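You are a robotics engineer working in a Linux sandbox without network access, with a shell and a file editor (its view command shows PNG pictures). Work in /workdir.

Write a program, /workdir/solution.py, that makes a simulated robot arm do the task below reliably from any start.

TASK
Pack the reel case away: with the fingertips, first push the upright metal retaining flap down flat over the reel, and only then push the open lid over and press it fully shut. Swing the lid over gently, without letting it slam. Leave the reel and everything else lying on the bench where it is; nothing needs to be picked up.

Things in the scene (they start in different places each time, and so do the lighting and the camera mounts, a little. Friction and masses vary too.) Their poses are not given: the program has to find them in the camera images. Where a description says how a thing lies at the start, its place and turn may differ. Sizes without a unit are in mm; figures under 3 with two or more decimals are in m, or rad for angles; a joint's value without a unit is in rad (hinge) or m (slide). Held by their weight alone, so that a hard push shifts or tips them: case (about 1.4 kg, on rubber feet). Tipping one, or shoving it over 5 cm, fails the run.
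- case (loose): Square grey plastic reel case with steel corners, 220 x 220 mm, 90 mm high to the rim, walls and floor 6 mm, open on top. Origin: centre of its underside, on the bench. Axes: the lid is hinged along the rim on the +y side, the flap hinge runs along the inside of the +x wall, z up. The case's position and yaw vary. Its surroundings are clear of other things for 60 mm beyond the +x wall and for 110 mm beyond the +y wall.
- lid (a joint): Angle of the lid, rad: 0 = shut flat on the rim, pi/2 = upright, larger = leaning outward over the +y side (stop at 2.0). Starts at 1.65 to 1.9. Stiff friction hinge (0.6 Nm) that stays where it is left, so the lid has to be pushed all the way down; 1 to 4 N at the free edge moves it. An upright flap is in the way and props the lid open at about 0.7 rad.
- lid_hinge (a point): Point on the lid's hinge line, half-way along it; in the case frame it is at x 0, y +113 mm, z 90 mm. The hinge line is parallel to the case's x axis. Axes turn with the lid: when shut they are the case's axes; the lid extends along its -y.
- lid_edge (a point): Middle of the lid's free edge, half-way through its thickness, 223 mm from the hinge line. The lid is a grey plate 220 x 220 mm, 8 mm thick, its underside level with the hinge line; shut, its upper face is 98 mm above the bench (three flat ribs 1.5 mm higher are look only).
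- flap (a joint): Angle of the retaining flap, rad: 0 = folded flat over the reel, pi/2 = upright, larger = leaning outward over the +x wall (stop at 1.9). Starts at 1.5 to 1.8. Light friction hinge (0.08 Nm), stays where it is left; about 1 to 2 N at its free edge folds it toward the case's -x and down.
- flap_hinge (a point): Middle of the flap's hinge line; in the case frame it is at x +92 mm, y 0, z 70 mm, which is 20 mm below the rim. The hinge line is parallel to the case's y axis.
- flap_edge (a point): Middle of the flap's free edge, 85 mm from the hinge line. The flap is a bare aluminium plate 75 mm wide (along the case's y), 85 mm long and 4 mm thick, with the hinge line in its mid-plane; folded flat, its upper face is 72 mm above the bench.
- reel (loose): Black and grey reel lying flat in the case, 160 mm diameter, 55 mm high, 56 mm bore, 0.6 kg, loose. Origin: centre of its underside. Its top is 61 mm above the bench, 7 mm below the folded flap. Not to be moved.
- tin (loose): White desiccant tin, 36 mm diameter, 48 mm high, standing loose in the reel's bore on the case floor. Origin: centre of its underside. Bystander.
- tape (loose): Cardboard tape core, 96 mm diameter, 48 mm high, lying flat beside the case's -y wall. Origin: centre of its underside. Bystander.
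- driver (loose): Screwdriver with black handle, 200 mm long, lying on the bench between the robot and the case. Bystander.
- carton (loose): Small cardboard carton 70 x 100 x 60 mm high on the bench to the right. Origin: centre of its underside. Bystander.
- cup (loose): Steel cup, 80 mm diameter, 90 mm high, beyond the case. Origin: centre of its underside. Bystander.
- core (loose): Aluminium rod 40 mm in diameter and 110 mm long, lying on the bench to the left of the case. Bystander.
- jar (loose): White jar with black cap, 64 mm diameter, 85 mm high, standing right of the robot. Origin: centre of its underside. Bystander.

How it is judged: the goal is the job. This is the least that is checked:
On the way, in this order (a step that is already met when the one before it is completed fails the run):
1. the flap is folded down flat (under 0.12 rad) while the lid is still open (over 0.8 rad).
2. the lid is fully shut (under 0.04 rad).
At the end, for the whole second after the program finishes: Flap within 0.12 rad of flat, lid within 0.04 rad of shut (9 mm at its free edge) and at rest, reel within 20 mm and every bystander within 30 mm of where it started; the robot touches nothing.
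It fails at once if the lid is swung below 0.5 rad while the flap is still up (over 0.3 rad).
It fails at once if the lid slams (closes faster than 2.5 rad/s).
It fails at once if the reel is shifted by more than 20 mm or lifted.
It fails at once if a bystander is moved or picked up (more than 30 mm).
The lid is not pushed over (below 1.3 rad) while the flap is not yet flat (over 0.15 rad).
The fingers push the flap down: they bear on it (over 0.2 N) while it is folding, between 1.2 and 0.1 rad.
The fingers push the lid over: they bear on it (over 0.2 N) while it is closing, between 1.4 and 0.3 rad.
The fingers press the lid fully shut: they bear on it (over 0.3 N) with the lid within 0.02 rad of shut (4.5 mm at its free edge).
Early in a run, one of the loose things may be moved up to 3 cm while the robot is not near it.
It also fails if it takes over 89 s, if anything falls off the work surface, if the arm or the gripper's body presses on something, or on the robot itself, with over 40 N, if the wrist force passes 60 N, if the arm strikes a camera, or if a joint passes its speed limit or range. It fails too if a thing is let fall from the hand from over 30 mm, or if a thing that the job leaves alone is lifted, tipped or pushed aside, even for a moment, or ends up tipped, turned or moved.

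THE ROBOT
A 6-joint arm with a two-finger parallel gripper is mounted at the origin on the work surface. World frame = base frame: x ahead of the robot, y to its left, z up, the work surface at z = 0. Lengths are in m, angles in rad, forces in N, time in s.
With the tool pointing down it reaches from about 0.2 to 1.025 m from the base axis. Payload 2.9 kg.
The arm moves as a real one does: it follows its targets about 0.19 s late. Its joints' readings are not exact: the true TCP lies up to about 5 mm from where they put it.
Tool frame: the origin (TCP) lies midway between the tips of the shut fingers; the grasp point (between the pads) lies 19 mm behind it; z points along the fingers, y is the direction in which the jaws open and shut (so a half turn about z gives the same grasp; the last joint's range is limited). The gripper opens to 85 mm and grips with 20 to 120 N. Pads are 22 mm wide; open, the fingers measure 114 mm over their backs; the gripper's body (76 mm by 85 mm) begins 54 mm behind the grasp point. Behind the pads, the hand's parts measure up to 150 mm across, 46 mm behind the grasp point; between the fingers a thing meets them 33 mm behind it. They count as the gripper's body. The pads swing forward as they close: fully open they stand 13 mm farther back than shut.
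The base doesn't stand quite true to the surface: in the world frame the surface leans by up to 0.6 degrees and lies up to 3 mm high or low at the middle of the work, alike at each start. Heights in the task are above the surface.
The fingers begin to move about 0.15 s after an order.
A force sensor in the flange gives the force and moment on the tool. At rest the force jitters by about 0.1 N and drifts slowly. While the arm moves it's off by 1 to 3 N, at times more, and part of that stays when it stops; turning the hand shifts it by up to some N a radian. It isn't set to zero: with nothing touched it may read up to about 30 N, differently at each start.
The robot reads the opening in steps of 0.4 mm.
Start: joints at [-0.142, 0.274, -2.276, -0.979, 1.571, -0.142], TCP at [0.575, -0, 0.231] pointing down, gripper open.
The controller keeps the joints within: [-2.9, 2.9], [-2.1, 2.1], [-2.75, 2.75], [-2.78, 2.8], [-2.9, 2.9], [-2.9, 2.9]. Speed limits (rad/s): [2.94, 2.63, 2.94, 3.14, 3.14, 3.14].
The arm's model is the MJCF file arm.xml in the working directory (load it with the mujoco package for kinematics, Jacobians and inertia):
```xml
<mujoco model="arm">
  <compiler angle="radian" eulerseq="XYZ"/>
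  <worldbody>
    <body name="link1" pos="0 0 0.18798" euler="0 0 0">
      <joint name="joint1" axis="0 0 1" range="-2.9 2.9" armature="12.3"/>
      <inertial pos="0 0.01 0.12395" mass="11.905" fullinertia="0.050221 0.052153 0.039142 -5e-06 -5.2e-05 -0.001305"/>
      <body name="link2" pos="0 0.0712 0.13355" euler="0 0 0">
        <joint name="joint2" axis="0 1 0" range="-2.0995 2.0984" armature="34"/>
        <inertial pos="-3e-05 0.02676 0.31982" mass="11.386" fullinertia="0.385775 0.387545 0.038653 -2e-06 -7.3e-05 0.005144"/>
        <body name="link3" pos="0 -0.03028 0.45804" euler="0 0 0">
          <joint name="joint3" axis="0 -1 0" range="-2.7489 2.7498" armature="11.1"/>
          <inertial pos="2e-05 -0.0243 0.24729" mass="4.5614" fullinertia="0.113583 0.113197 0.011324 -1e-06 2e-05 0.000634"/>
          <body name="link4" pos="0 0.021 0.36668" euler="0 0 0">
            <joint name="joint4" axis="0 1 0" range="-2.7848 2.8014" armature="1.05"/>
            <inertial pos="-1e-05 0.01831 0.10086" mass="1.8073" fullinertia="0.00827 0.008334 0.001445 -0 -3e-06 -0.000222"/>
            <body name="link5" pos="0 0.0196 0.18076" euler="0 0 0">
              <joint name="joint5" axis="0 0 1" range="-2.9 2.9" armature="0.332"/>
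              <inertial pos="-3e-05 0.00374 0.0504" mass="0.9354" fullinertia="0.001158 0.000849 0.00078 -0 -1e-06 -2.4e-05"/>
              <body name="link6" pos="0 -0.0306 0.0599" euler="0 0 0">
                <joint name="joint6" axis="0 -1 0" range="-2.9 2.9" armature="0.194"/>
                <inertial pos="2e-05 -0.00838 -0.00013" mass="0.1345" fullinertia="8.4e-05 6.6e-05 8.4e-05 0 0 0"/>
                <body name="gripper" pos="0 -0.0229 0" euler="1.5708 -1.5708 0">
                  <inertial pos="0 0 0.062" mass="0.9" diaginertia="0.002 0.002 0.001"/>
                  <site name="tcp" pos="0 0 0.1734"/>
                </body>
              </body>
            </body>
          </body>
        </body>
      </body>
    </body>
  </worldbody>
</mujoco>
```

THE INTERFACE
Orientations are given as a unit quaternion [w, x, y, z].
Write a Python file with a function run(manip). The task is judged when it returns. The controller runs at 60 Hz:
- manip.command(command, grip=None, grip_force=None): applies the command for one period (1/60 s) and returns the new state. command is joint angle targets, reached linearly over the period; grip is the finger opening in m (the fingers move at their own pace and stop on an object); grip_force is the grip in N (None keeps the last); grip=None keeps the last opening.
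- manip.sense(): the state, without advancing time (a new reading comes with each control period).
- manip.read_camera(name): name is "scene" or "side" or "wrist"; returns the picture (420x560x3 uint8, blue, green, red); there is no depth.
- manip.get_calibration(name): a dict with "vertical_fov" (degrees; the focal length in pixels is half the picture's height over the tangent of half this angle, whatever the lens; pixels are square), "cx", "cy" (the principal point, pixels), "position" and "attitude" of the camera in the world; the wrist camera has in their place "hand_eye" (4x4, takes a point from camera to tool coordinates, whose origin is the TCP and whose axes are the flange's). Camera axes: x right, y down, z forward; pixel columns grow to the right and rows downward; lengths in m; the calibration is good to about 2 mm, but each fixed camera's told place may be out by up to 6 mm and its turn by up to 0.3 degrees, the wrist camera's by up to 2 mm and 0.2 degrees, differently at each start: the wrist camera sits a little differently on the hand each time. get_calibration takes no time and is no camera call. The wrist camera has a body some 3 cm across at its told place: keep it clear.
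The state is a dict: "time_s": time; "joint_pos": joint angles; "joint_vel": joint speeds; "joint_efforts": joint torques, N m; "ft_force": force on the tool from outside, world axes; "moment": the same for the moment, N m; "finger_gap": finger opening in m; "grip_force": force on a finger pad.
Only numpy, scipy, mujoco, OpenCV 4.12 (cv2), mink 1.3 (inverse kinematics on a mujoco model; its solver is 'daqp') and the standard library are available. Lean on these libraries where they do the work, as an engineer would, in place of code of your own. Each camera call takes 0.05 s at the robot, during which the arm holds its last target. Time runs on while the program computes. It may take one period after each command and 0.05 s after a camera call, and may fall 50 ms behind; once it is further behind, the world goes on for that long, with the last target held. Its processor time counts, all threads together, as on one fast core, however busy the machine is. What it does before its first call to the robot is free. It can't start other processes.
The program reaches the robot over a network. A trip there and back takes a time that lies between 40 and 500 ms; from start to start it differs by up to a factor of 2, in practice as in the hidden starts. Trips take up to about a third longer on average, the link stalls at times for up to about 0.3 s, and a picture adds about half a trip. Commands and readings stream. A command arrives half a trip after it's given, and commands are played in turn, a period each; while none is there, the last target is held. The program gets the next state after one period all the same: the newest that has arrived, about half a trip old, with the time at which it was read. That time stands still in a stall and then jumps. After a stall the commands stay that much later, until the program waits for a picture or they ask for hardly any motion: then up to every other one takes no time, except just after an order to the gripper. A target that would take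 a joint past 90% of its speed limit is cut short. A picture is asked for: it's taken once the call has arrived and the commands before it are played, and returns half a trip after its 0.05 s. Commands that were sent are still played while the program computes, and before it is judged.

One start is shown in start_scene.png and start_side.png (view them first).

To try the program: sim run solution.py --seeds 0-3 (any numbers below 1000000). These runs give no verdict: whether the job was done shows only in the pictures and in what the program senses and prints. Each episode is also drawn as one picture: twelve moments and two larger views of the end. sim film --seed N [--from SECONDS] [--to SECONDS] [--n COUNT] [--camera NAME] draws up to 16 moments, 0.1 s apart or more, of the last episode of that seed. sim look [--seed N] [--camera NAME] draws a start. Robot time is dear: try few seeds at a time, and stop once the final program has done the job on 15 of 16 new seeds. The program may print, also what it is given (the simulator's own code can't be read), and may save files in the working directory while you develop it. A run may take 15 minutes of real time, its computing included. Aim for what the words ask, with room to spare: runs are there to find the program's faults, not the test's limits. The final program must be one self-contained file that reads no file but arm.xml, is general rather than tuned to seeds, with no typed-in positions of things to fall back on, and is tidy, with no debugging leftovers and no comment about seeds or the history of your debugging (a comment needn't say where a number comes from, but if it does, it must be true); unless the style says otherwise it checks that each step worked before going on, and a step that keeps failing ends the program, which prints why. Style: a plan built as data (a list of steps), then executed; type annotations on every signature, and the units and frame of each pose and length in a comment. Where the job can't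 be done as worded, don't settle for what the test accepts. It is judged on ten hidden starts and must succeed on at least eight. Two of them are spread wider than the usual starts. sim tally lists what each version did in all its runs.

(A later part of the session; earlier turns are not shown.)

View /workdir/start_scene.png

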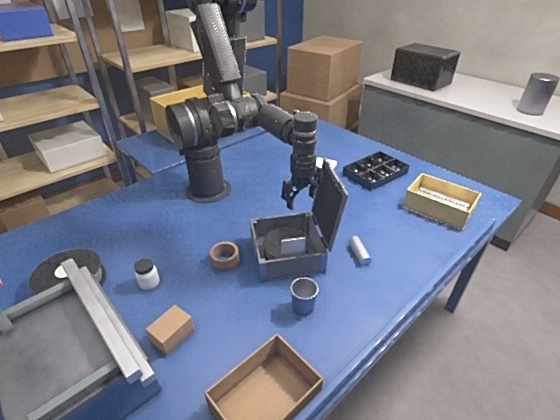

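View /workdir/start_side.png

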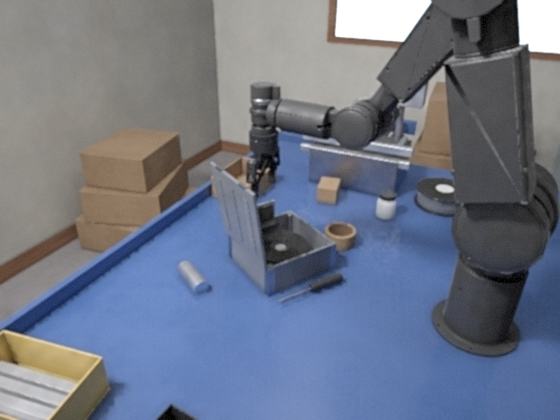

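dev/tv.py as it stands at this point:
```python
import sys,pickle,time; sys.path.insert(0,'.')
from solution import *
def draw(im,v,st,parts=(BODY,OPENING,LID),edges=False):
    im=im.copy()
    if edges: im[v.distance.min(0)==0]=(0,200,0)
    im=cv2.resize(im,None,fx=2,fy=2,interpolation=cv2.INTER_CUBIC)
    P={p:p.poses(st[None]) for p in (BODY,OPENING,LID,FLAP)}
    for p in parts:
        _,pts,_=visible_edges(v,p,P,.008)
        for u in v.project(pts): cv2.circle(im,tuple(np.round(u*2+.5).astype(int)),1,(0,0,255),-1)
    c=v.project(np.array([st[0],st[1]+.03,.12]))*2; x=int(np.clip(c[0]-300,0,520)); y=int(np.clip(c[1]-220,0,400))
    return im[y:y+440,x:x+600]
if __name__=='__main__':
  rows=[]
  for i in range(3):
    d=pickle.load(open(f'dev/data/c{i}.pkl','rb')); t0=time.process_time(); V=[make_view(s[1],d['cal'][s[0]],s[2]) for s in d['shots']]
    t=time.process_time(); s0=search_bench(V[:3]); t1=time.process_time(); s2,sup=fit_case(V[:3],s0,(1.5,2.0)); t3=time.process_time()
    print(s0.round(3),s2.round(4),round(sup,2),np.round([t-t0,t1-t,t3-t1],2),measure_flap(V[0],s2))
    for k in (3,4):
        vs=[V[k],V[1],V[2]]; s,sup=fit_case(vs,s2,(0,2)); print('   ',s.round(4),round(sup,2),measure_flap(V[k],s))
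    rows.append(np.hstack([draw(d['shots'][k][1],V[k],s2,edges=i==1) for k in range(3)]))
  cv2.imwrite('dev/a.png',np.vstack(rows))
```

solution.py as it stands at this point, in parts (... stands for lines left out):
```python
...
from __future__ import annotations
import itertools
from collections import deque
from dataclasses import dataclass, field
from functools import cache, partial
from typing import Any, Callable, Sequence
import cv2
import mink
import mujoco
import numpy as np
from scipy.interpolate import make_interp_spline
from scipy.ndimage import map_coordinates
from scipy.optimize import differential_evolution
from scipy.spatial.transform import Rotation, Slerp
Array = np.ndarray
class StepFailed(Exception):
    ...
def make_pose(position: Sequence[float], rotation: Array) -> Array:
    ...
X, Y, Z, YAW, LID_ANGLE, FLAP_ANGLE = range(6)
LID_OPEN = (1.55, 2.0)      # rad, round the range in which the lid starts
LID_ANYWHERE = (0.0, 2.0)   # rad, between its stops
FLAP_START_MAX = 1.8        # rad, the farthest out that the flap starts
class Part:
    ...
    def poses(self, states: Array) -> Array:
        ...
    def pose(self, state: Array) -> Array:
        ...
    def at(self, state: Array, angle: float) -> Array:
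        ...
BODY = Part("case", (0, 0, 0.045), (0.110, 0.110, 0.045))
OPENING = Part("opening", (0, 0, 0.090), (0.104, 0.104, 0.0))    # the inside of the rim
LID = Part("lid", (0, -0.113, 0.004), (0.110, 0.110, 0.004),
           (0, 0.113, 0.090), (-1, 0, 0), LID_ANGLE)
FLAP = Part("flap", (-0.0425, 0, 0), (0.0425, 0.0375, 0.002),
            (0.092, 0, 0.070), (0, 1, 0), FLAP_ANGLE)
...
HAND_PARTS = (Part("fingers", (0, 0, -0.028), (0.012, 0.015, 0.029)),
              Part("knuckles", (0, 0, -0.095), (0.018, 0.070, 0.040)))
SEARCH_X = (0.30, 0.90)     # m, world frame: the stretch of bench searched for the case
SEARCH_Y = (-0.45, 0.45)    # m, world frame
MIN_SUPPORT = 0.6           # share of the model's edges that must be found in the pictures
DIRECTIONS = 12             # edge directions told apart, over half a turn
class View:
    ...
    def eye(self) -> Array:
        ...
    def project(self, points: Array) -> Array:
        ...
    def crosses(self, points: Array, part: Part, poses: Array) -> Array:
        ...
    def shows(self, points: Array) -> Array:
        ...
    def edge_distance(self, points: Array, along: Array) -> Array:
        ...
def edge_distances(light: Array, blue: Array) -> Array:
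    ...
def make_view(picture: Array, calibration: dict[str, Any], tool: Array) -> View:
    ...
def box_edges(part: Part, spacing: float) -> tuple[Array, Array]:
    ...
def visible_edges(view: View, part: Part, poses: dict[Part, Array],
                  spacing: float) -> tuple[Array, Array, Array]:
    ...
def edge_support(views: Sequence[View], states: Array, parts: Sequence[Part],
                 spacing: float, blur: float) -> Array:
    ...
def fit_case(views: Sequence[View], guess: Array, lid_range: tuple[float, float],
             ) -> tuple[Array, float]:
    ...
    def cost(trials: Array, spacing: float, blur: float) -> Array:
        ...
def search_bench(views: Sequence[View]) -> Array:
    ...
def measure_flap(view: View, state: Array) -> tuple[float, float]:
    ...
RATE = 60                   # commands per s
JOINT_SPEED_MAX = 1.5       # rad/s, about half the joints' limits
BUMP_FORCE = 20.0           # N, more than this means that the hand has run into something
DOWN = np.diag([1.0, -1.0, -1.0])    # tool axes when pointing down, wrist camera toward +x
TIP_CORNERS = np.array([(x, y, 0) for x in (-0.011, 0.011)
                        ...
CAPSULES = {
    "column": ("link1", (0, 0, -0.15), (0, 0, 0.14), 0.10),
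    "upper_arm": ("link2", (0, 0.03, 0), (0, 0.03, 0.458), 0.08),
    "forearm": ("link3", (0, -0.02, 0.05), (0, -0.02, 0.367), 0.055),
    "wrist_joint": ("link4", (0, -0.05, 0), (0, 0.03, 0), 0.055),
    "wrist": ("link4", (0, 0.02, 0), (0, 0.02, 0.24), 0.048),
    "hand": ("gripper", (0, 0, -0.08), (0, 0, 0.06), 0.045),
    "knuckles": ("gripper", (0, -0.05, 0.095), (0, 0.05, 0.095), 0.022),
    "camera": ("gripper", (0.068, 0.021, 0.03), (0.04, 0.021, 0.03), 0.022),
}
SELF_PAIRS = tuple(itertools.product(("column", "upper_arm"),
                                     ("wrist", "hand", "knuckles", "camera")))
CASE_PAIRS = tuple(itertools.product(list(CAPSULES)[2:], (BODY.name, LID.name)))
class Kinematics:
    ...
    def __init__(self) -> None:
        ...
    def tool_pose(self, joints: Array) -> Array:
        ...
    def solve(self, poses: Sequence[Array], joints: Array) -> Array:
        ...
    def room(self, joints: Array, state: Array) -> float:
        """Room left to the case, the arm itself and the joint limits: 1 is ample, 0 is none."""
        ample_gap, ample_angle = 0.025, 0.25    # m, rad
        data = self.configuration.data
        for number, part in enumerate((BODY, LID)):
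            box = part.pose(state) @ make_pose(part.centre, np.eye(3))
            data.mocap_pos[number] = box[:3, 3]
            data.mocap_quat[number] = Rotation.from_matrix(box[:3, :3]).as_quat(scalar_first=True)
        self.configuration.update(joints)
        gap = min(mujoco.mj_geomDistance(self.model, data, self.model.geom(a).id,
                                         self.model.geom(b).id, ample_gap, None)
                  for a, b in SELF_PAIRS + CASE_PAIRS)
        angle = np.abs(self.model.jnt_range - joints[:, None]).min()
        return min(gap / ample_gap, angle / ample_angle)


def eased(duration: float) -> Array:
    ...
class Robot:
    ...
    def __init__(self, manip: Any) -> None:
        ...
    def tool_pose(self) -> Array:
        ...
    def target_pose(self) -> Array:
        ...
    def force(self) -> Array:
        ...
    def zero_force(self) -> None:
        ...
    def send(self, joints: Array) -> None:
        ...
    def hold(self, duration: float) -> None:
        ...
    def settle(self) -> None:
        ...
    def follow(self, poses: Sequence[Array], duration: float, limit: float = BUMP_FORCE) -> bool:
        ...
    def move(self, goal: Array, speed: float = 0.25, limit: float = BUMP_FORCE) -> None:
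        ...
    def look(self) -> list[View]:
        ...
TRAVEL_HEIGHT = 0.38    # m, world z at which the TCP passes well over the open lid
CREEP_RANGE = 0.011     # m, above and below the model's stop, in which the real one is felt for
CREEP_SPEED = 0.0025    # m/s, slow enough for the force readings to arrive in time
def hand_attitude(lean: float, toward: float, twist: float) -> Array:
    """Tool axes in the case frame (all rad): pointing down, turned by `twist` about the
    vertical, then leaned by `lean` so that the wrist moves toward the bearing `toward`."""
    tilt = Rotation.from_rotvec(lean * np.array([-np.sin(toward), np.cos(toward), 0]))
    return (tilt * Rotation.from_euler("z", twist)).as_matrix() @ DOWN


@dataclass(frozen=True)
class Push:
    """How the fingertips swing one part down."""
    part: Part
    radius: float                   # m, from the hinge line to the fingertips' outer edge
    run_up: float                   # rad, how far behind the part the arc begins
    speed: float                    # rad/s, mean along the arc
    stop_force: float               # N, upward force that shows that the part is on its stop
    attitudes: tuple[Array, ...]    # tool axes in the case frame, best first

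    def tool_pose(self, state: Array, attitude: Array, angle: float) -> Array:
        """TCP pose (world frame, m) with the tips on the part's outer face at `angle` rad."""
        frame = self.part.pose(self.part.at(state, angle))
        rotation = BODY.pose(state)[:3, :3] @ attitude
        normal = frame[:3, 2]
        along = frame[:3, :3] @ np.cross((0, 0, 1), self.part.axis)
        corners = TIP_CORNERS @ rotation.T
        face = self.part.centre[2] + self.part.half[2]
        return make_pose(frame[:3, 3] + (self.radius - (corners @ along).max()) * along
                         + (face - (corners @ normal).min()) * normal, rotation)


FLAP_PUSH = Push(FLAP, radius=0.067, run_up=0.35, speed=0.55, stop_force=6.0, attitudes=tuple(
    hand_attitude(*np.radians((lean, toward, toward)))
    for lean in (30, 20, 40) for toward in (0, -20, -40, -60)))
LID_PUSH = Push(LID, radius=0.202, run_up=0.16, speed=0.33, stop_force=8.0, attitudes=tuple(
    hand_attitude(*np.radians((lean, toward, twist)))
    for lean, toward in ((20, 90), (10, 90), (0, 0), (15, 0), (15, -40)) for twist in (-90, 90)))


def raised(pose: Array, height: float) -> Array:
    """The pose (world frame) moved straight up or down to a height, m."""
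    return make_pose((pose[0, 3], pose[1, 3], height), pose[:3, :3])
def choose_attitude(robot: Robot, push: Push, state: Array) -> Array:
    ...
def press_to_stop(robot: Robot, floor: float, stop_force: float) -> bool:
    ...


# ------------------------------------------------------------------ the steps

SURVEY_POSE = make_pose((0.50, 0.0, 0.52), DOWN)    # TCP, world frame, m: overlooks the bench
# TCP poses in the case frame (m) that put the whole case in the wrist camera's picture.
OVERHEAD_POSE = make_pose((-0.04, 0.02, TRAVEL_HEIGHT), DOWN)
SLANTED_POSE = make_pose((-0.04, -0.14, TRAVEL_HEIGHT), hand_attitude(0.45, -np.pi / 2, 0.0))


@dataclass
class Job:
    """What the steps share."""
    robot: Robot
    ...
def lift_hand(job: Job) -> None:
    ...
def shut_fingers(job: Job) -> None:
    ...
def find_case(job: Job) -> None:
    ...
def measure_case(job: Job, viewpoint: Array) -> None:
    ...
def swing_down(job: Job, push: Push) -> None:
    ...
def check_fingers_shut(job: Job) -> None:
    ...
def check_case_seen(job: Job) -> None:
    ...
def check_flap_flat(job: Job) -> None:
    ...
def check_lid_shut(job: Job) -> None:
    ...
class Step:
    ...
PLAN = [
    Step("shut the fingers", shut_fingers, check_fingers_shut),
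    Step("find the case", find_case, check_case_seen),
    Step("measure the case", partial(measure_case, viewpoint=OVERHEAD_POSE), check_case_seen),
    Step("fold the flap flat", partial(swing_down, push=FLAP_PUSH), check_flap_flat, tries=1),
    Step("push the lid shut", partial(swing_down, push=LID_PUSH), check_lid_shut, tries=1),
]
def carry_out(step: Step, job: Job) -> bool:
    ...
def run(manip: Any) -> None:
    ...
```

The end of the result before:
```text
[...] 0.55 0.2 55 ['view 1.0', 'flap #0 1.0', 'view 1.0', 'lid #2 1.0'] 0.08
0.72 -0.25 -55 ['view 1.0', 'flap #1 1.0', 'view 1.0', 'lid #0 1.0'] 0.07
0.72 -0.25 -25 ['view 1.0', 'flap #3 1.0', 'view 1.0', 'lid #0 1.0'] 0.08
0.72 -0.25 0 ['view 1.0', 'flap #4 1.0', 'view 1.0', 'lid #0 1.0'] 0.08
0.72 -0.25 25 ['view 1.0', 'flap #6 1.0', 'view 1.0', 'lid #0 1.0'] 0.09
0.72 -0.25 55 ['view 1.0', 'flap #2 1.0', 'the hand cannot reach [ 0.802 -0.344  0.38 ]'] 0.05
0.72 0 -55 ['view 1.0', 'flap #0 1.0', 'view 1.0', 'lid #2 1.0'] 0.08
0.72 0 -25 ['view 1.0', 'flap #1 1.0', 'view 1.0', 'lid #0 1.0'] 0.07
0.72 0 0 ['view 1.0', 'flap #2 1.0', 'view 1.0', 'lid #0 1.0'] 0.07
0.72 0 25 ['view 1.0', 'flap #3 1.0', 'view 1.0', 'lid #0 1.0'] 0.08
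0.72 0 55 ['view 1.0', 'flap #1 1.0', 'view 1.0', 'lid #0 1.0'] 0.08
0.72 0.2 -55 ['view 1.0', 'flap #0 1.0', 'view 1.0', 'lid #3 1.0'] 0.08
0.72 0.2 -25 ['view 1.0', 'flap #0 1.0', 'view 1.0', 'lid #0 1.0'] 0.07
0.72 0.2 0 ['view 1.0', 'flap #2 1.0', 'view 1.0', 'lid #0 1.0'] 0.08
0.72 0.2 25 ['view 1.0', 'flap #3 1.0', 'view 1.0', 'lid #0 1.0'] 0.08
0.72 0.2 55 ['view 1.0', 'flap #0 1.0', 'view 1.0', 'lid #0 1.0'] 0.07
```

```bash
cd /workdir; python - <<'E'
s=open('solution.py').read()
s=s.replace("make_pose((-0.04, -0.14, TRAVEL_HEIGHT), hand_attitude(0.45, -np.pi / 2, 0.0))","make_pose((-0.04, -0.11, TRAVEL_HEIGHT), DOWN)")
s=s.replace("""    hand_attitude(*np.radians((lean, toward, twist)))
    for lean, toward in ((20, 90), (10, 90), (0, 0), (15, 0), (15, -40)) for twist in (-90, 90)))""","""    hand_attitude(*np.radians(degrees)) for degrees in (
        (20, 90, -90), (20, 90, 90), (10, 90, -90), (10, 90, 90), (0, 0, -90), (0, 0, 90),
        (25, 60, 60), (25, 30, 30), (25, 0, 0), (20, -30, -30), (20, -60, -60))))""")
s=s.replace("0.025, 0.25 ","0.020, 0.20 ")
open('solution.py','w').write(s)
E
python dev/tr.py | awk '{print}' | grep -v "lid #[0-5] 1.0"; cat solution.py dev/wrap.py > dev/run.py; sim run dev/run.py --seeds 1
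```

```text
0.37 -0.25 -55 ['view 1.0', 'flap #0 1.0', 'view 1.0', 'lid #6 1.0'] 0.1
0.37 -0.25 -25 ['view 1.0', 'flap #0 1.0', 'view 1.0', 'lid #6 0.9'] 0.11
0.37 -0.25 0 ['view 1.0', 'flap #0 1.0', 'view 1.0', 'lid #6 0.7'] 0.12
0.37 -0.25 25 ['view 1.0', 'flap #1 1.0', 'view 1.0', 'lid #7 0.3'] 0.12
0.37 -0.25 55 ['view 1.0', 'flap #3 1.0', 'view 1.0', 'lid #10 0.1'] 0.12
0.37 0 -55 ['view 1.0', 'flap #8 1.0', 'view 1.0', 'lid #7 0.2'] 0.15
0.37 0 -25 ['view 1.0', 'flap #0 1.0', 'view 1.0', 'lid #7 0.3'] 0.12
0.37 0 0 ['view 1.0', 'flap #0 1.0', 'view 1.0', 'lid #7 0.3'] 0.11
0.37 0 25 ['view 1.0', 'flap #0 1.0', 'view 1.0', 'lid #7 0.3'] 0.11
0.37 0 55 ['view 1.0', 'flap #1 1.0', 'view 1.0', 'lid #9 0.2'] 0.12
0.37 0.2 -55 ['view 1.0', 'flap #8 1.0', 'view 1.0', 'lid #6 0.6'] 0.15
0.37 0.2 -25 ['view 1.0', 'flap #0 1.0', 'view 1.0', 'lid #6 0.8'] 0.12
0.37 0.2 0 ['view 1.0', 'flap #0 1.0', 'view 1.0', 'lid #6 0.8'] 0.12
0.37 0.2 25 ['view 1.0', 'flap #0 1.0', 'view 1.0', 'lid #6 0.6'] 0.12
0.37 0.2 55 ['view 1.0', 'flap #0 1.0', 'view 1.0', 'lid #6 0.4'] 0.12
0.42 -0.25 -55 ['view 1.0', 'flap #0 1.0', 'view 1.0', 'lid #6 1.0'] 0.09
0.42 -0.25 -25 ['view 1.0', 'flap #0 1.0', 'view 1.0', 'lid #6 1.0'] 0.09
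0.42 -0.25 0 ['view 1.0', 'flap #0 1.0', 'view 1.0', 'lid #6 1.0'] 0.1
0.42 -0.25 25 ['view 1.0', 'flap #1 1.0', 'view 1.0', 'lid #7 0.3'] 0.12
0.42 -0.25 55 ['view 1.0', 'flap #2 1.0', 'view 1.0', 'lid #9 0.2'] 0.12
0.42 0 -55 ['view 1.0', 'flap #0 1.0', 'view 1.0', 'lid #6 0.8'] 0.12
0.42 0 -25 ['view 1.0', 'flap #0 1.0', 'view 1.0', 'lid #6 0.7'] 0.12
0.42 0 0 ['view 1.0', 'flap #0 1.0', 'view 1.0', 'lid #6 0.6'] 0.12
0.42 0 25 ['view 1.0', 'flap #0 1.0', 'view 1.0', 'lid #6 0.4'] 0.11
0.42 0 55 ['view 1.0', 'flap #1 1.0', 'view 1.0', 'lid #7 0.3'] 0.12
0.42 0.2 -55 ['view 1.0', 'flap #0 1.0', 'view 1.0', 'lid #6 1.0'] 0.1
0.42 0.2 -25 ['view 1.0', 'flap #0 1.0', 'view 1.0', 'lid #6 1.0'] 0.1
0.42 0.2 0 ['view 1.0', 'flap #0 1.0', 'view 1.0', 'lid #6 1.0'] 0.09
0.42 0.2 25 ['view 1.0', 'flap #0 1.0', 'view 1.0', 'lid #6 1.0'] 0.1
0.42 0.2 55 ['view 1.0', 'flap #0 1.0', 'view 1.0', 'lid #6 1.0'] 0.12
0.55 -0.25 55 ['view 1.0', 'flap #2 1.0', 'view 1.0', 'lid #4 0.4'] 0.12
0.55 0 55 ['view 1.0', 'flap #1 1.0', 'view 1.0', 'lid #4 0.4'] 0.12
seed 1: ran (43.41 s, 3.58 s of it while the program computed)
  peaks (forces smoothed over 0.04 s; joint_speed as a share of its limit): {'wrist_N': 22.95, 'joint_speed': 0.46}
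  printed:
    case at (0.5306, 0.0438, 0.0057) m, yaw 0.499 rad, lid 1.649 rad, 81% of its outline seen
    case at (0.5302, 0.0434, 0.0058) m, yaw 0.500 rad, lid 1.646 rad, 80% of its outline seen
    flap: stop felt +3.3 mm from the model's, with 17.4 N
    case at (0.5310, 0.0386, 0.0044) m, yaw 0.500 rad, lid 1.687 rad, 79% of its outline seen
    flap seen at -0.04 rad 0.79
    lid: stop felt +5.2 mm from the model's, with 16.4 N
    case at (0.5309, 0.0387, 0.0030) m, yaw 0.501 rad, lid 0.013 rad, 81% of its outline seen
    done: the flap is flat and the lid is shut
    dev/data/r41975.pkl
seed 1 drawn, picture: /workdir/pics/film_4_1.png
1 run
```

View /workdir/pics/film_4_1.png

```bash
cd /workdir; python -c "import matplotlib" ; cat > dev/pl.py <<'E'
import sys; sys.path.insert(0,'dev')
from tv import *
K=Kinematics(); d=pickle.load(open(sys.argv[1],'rb')); L=d['log']
t=np.array([l[1]['time_s'] for l in L]); F=np.array([l[1]['ft_force'] for l in L]); F-=F[:30].mean(0)
P=np.array([K.tool_pose(l[1]['joint_pos'])[:3,3] for l in L]); C=np.array([K.tool_pose(l[0])[:3,3] for l in L])
for i in range(0,len(L),int(sys.argv[2]) if len(sys.argv)>2 else 12):
    if P[i,2]<0.32 and t[i]>5: print('%.2f'%t[i],(P[i]*1e3).round(1),'cz %.1f'%(C[i,2]*1e3),F[i].round(1),L[i][1]['finger_gap'])
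V=[(s[1],make_view(s[1],d['cal'][s[0]],K.tool_pose(s[2]))) for s in d['shots']]
s=search_bench([v for _,v in V[:3]]); rows=[]
for k in range(3,len(V),3):
    s,sup=fit_case([v for _,v in V[k:k+3]],s,LID_ANYWHERE); s[5]=measure_flap(V[k][1],s)[0]
    rows.append(np.hstack([draw(*V[k+j],s,(BODY,OPENING,LID,FLAP)) for j in range(3)]))
cv2.imwrite('dev/a.png',np.vstack(rows))
E
python dev/pl.py dev/data/r41975.pkl
```

View /workdir/dev/a.png

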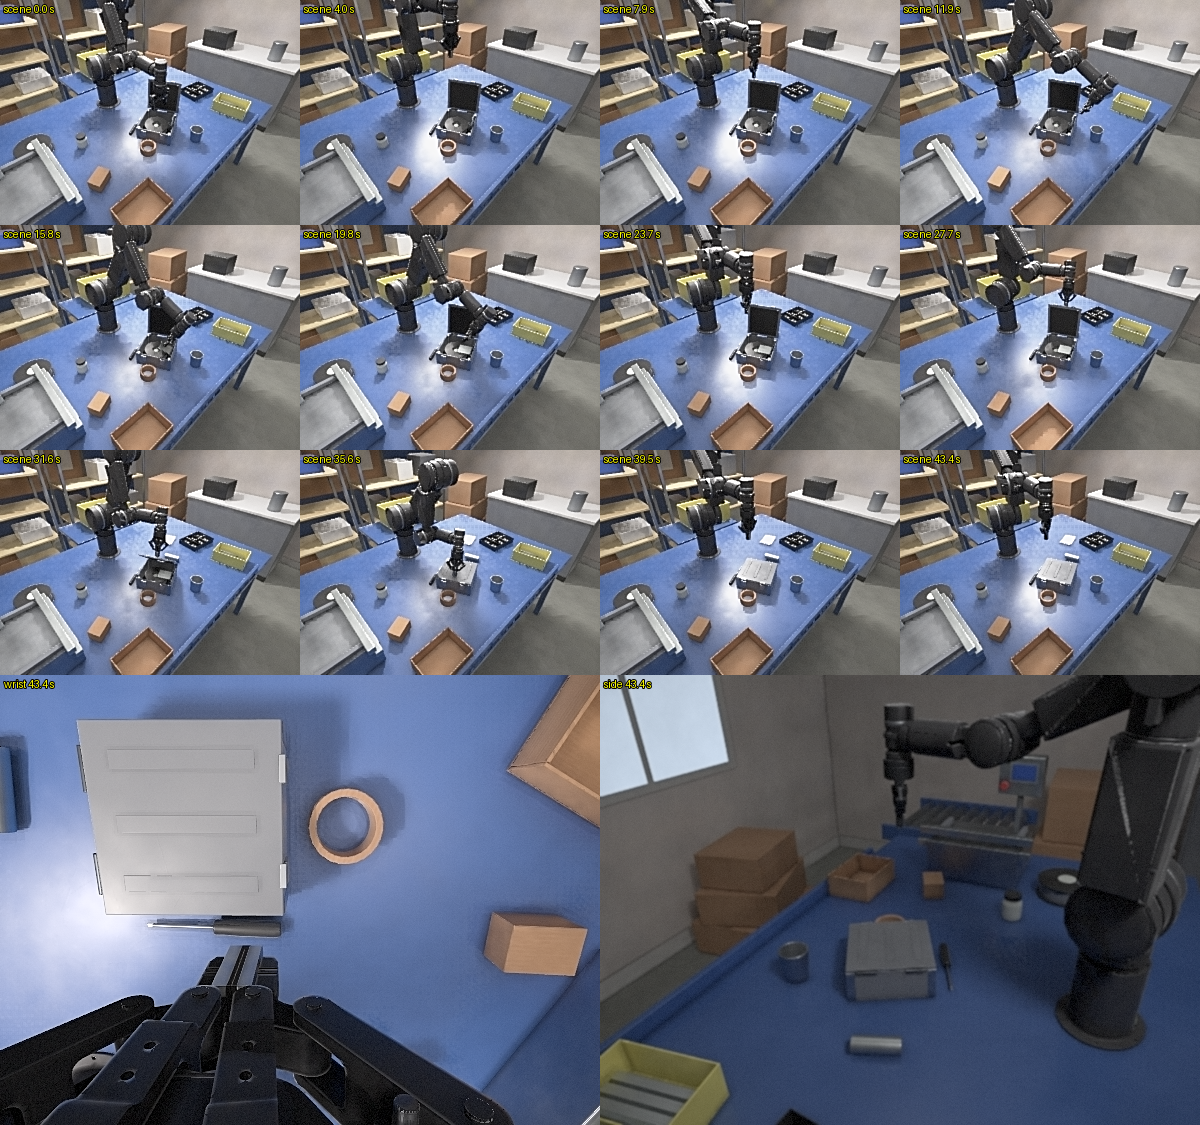

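```text
11.23 [652.2 110.1 310.5] cz 239.4 [ 1.8  2.2 -0.7] 0.0
11.43 [652.1 110.1 273.8] cz 201.2 [ 1.4  1.5 -1.9] 0.0
11.63 [651.9 110.1 235.1] cz 166.9 [ 1.3  1.9 -1.1] 0.0
11.83 [651.7 110.1 197.3] cz 139.7 [ 2.2  1.4 -0. ] 0.0
12.03 [651.3 110.  163.8] cz 122.6 [ 2.6  1.5 -1.1] 0.0
12.23 [651.4 110.  137.7] cz 118.5 [ 1.4  2.9 -0.9] 0.0
12.43 [651.9 110.1 122.5] cz 118.5 [ 1.7  1.5 -0.6] 0.0
12.63 [652.5 110.2 119.3] cz 118.5 [ 1.8  2.5 -0.2] 0.0
12.83 [652.8 110.2 119.4] cz 118.9 [ 1.6  2.4 -0.5] 0.0
13.03 [652.8 109.9 119.3] cz 120.9 [ 1.9  2.1 -0.4] 0.0
13.23 [652.2 109.9 119. ] cz 123.4 [ 1.9  2.1 -0.4] 0.0
13.43 [649.3 109.5 117.1] cz 126.1 [ 2.3  2.3 -0.7] 0.0
13.63 [644.8 109.  119.1] cz 128.8 [ 2.3  1.7 -1.9] 0.0
13.83 [640.9 106.2 125.9] cz 130.7 [ 2.7  2.3 -1.8] 0.0
14.03 [634.7 101.1 128.8] cz 131.5 [ 2.2  2.2 -1.3] 0.0
14.23 [627.1  96.4 130.7] cz 130.8 [ 2.4  2.3 -0.8] 0.0
14.43 [618.6  91.7 131.4] cz 128.2 [ 3.1  3.5 -2.1] 0.0
14.63 [609.3  86.6 130.4] cz 124.0 [ 2.8  4.  -0.1] -0.0
14.83 [600.   81.6 127.6] cz 118.1 [ 2.9  4.1 -0.6] -0.0
15.03 [591.2  76.7 123. ] cz 111.2 [ 3.3  2.9 -1.4] -0.0
15.23 [583.3  72.3 117.1] cz 103.8 [ 3.2  3.2 -1.9] -0.0
15.43 [577.   68.7 111.5] cz 97.5 [ 3.3  2.7 -0.5] -0.0
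15.63 [572.9  65.9 107.3] cz 93.0 [ 2.6  2.5 -1.1] -0.0
15.83 [568.8  63.8  99.1] cz 89.3 [ 2.6  1.1 -0.3] 0.0
16.03 [566.   62.8  92.8] cz 86.6 [ 2.2  1.8 -0.2] 0.0
16.23 [564.3  62.2  89.1] cz 85.2 [ 2.8  2.4 -0.1] 0.0
16.43 [563.2  61.4  86.5] cz 85.1 [ 2.9  2.2 -0.1] -0.0
16.63 [562.8  61.2  85.3] cz 85.1 [ 2.8  2.7 -0.3] -0.0
16.83 [562.8  61.2  85.2] cz 84.6 [ 2.4  2.6 -0.2] -0.0
17.03 [562.8  61.2  85.1] cz 84.1 [2.4 2.4 0.2] -0.0
17.23 [562.8  61.2  84.5] cz 83.6 [2.4 2.7 0.2] -0.0
17.43 [562.7  61.2  84. ] cz 83.1 [2.2 2.5 0.1] -0.0
17.63 [562.7  61.2  83.5] cz 82.6 [ 2.1  2.4 -0.1] -0.0
17.83 [562.7  61.1  83. ] cz 82.1 [1.6 2.6 0.1] -0.0
18.03 [562.7  61.2  82.5] cz 81.6 [1.3 2.2 0.1] 0.0
18.23 [562.7  61.1  82. ] cz 81.1 [1.1 1.6 0.3] 0.0
18.43 [562.7  61.1  81.5] cz 80.6 [0.5 1.4 0.6] 0.0
18.63 [562.9  61.1  81.2] cz 80.1 [-2.2  1.1  7.6] -0.0
18.83 [563.   61.   80.9] cz 80.1 [-5.6  2.7 14.6] -0.0
19.03 [563.   61.   80.7] cz 82.4 [-7.7  1.9 19.8] -0.0
19.23 [563.   61.   80.7] cz 103.6 [-7.8  2.  19.7] -0.0
19.43 [562.   61.   81.1] cz 142.3 [13.1  3.6  8.7] 0.0
19.63 [555.6  60.7  99.4] cz 191.8 [ 1.6  2.  -2.3] 0.0
19.83 [558.   60.8 140.4] cz 245.9 [ 2.8  1.8 -1.9] 0.0
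20.03 [559.1  60.8 189.9] cz 298.2 [ 1.4  1.9 -1.7] 0.0
20.23 [560.4  60.9 243.6] cz 342.2 [ 2.2  3.3 -1.8] 0.0
20.43 [561.5  61.  294.8] cz 371.4 [ 2.8  2.4 -2.3] 0.0
27.33 [443.  202.1 291.3] cz 278.4 [-3.2  0.8  0.2] 0.0
27.53 [442.7 201.6 280.3] cz 278.4 [-3.8  0.6  0.5] 0.0
27.73 [442.5 202.3 280.6] cz 278.4 [-3.7  0.7  0.9] 0.0
27.93 [442.  201.9 279.2] cz 278.4 [-3.5  1.3  0.5] 0.0
28.13 [441.8 201.9 278.5] cz 278.6 [-3.2  0.9  0.8] 0.0
28.33 [441.8 201.9 278.5] cz 279.6 [-3.   0.7  0.6] 0.0
28.53 [441.8 201.9 278.5] cz 281.2 [-3.3  0.8  0.7] 0.0
28.73 [443.  199.5 278.7] cz 283.2 [-3.7  1.3  0.3] 0.0
28.93 [446.4 192.9 279.2] cz 285.3 [-3.6  1.4  0.2] 0.0
29.13 [450.8 184.9 281.4] cz 287.1 [-3.5  1.4  0.3] 0.0
29.33 [456.3 175.6 285.7] cz 288.2 [-4.4  0.3  0.5] 0.0
29.53 [461.8 165.2 287.6] cz 288.3 [-4.1  4.3  0. ] -0.0
29.73 [468.6 152.7 290.9] cz 287.0 [-5.7  3.5 -3. ] 0.0
29.93 [476.7 138.7 291.2] cz 284.1 [-6.3  2.8  3.9] 0.0
30.13 [484.8 124.  287.5] cz 279.4 [-4.4  3.7  3.5] -0.0
30.33 [493.1 108.4 283.7] cz 272.8 [-4.6  2.7  4.6] -0.0
30.53 [501.8  92.4 278.6] cz 264.3 [-5.2  1.9  4. ] 0.0
30.73 [510.4  76.4 271.6] cz 253.9 [-5.5  2.1  3.5] 0.0
30.93 [518.9  60.8 262.7] cz 241.9 [-5.4  0.8  3. ] 0.0
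31.13 [527.   45.9 252.1] cz 228.6 [-6.2  0.8  2.5] 0.0
31.33 [534.5  32.  239.9] cz 214.2 [-6.3  1.2  1.8] 0.0
31.53 [541.3  19.4 226.3] cz 199.3 [-6.   1.7  1.3] 0.0
31.73 [546.8   8.3 211.6] cz 184.2 [-3.4  1.6  2.9] -0.0
31.93 [550.8  -1.3 195.9] cz 169.3 [-2.3  2.   2.7] -0.0
32.13 [553.4  -9.1 179.9] cz 156.0 [-3.3  1.2  1.9] 0.0
32.33 [559.3 -15.4 166.7] cz 144.5 [-4.9  1.9  1.8] 0.0
32.53 [562.6 -19.9 154.2] cz 134.3 [-5.4  1.7  1.4] 0.0
32.73 [564.9 -23.3 143.3] cz 125.6 [-5.2  1.4  2.1] 0.0
32.93 [566.3 -25.7 133.2] cz 118.8 [-4.6  2.2  2.3] -0.0
33.13 [567.2 -27.5 124.9] cz 114.2 [-4.3  1.5  1.3] -0.0
33.33 [567.8 -28.5 118.3] cz 111.8 [-4.1  1.7  2. ] -0.0
33.53 [568.1 -29.2 114. ] cz 111.6 [-5.1  2.4  1.7] -0.0
33.73 [568.2 -29.4 111.9] cz 111.6 [-4.5  1.8  1.8] -0.0
33.93 [568.3 -29.5 111.9] cz 111.2 [-4.4  1.4  1.6] -0.0
34.13 [568.3 -29.5 111.7] cz 110.7 [-4.6  1.5  1.8] 0.0
34.33 [568.3 -29.5 111.2] cz 110.2 [-4.5  1.1  2. ] -0.0
34.53 [568.3 -29.5 110.7] cz 109.7 [-4.2  0.7  2.2] 0.0
34.73 [568.3 -29.5 110.2] cz 109.2 [-4.2  0.4  2.1] 0.0
34.93 [568.4 -29.5 109.7] cz 108.7 [-4.  -0.1  2.2] 0.0
35.13 [568.4 -29.5 109.2] cz 108.2 [-4.1  0.1  2.3] 0.0
35.33 [568.3 -29.5 108.7] cz 107.7 [-4.  -0.5  2.5] 0.0
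35.53 [568.4 -29.5 108.2] cz 107.2 [-4.1 -0.8  2.3] 0.0
35.73 [568.4 -29.5 107.7] cz 106.7 [-4.1 -0.6  2.3] 0.0
35.93 [568.5 -29.5 107.3] cz 106.2 [-5.7 -1.   6.4] 0.0
36.13 [568.6 -29.6 107.1] cz 106.0 [-8.8 -0.8 11.8] 0.0
36.33 [568.7 -29.6 107. ] cz 106.0 [-12.2  -0.5  17.4] 0.0
36.53 [568.7 -29.6 106.9] cz 115.4 [-13.5  -0.1  19.6] 0.0
36.73 [568.7 -29.6 106.9] cz 147.1 [-13.5  -0.3  19.5] 0.0
36.93 [568.5 -29.5 113.3] cz 193.7 [-3.5  1.4 -0.2] 0.0
37.13 [571.5 -29.8 147.7] cz 247.5 [-4.   0.7 -0.8] 0.0
37.33 [568.2 -29.5 192.7] cz 300.7 [-4.5  1.5 -0.1] 0.0
37.53 [569.1 -29.6 246.7] cz 345.4 [-3.3  0.9  0.6] 0.0
37.73 [570.1 -29.7 299.8] cz 373.9 [-3.4  1.8 -0.1] 0.0
Traceback (most recent call last):
  File "<string>", line 1, in <module>
    import matplotlib
ModuleNotFoundError: No module named 'matplotlib'
```

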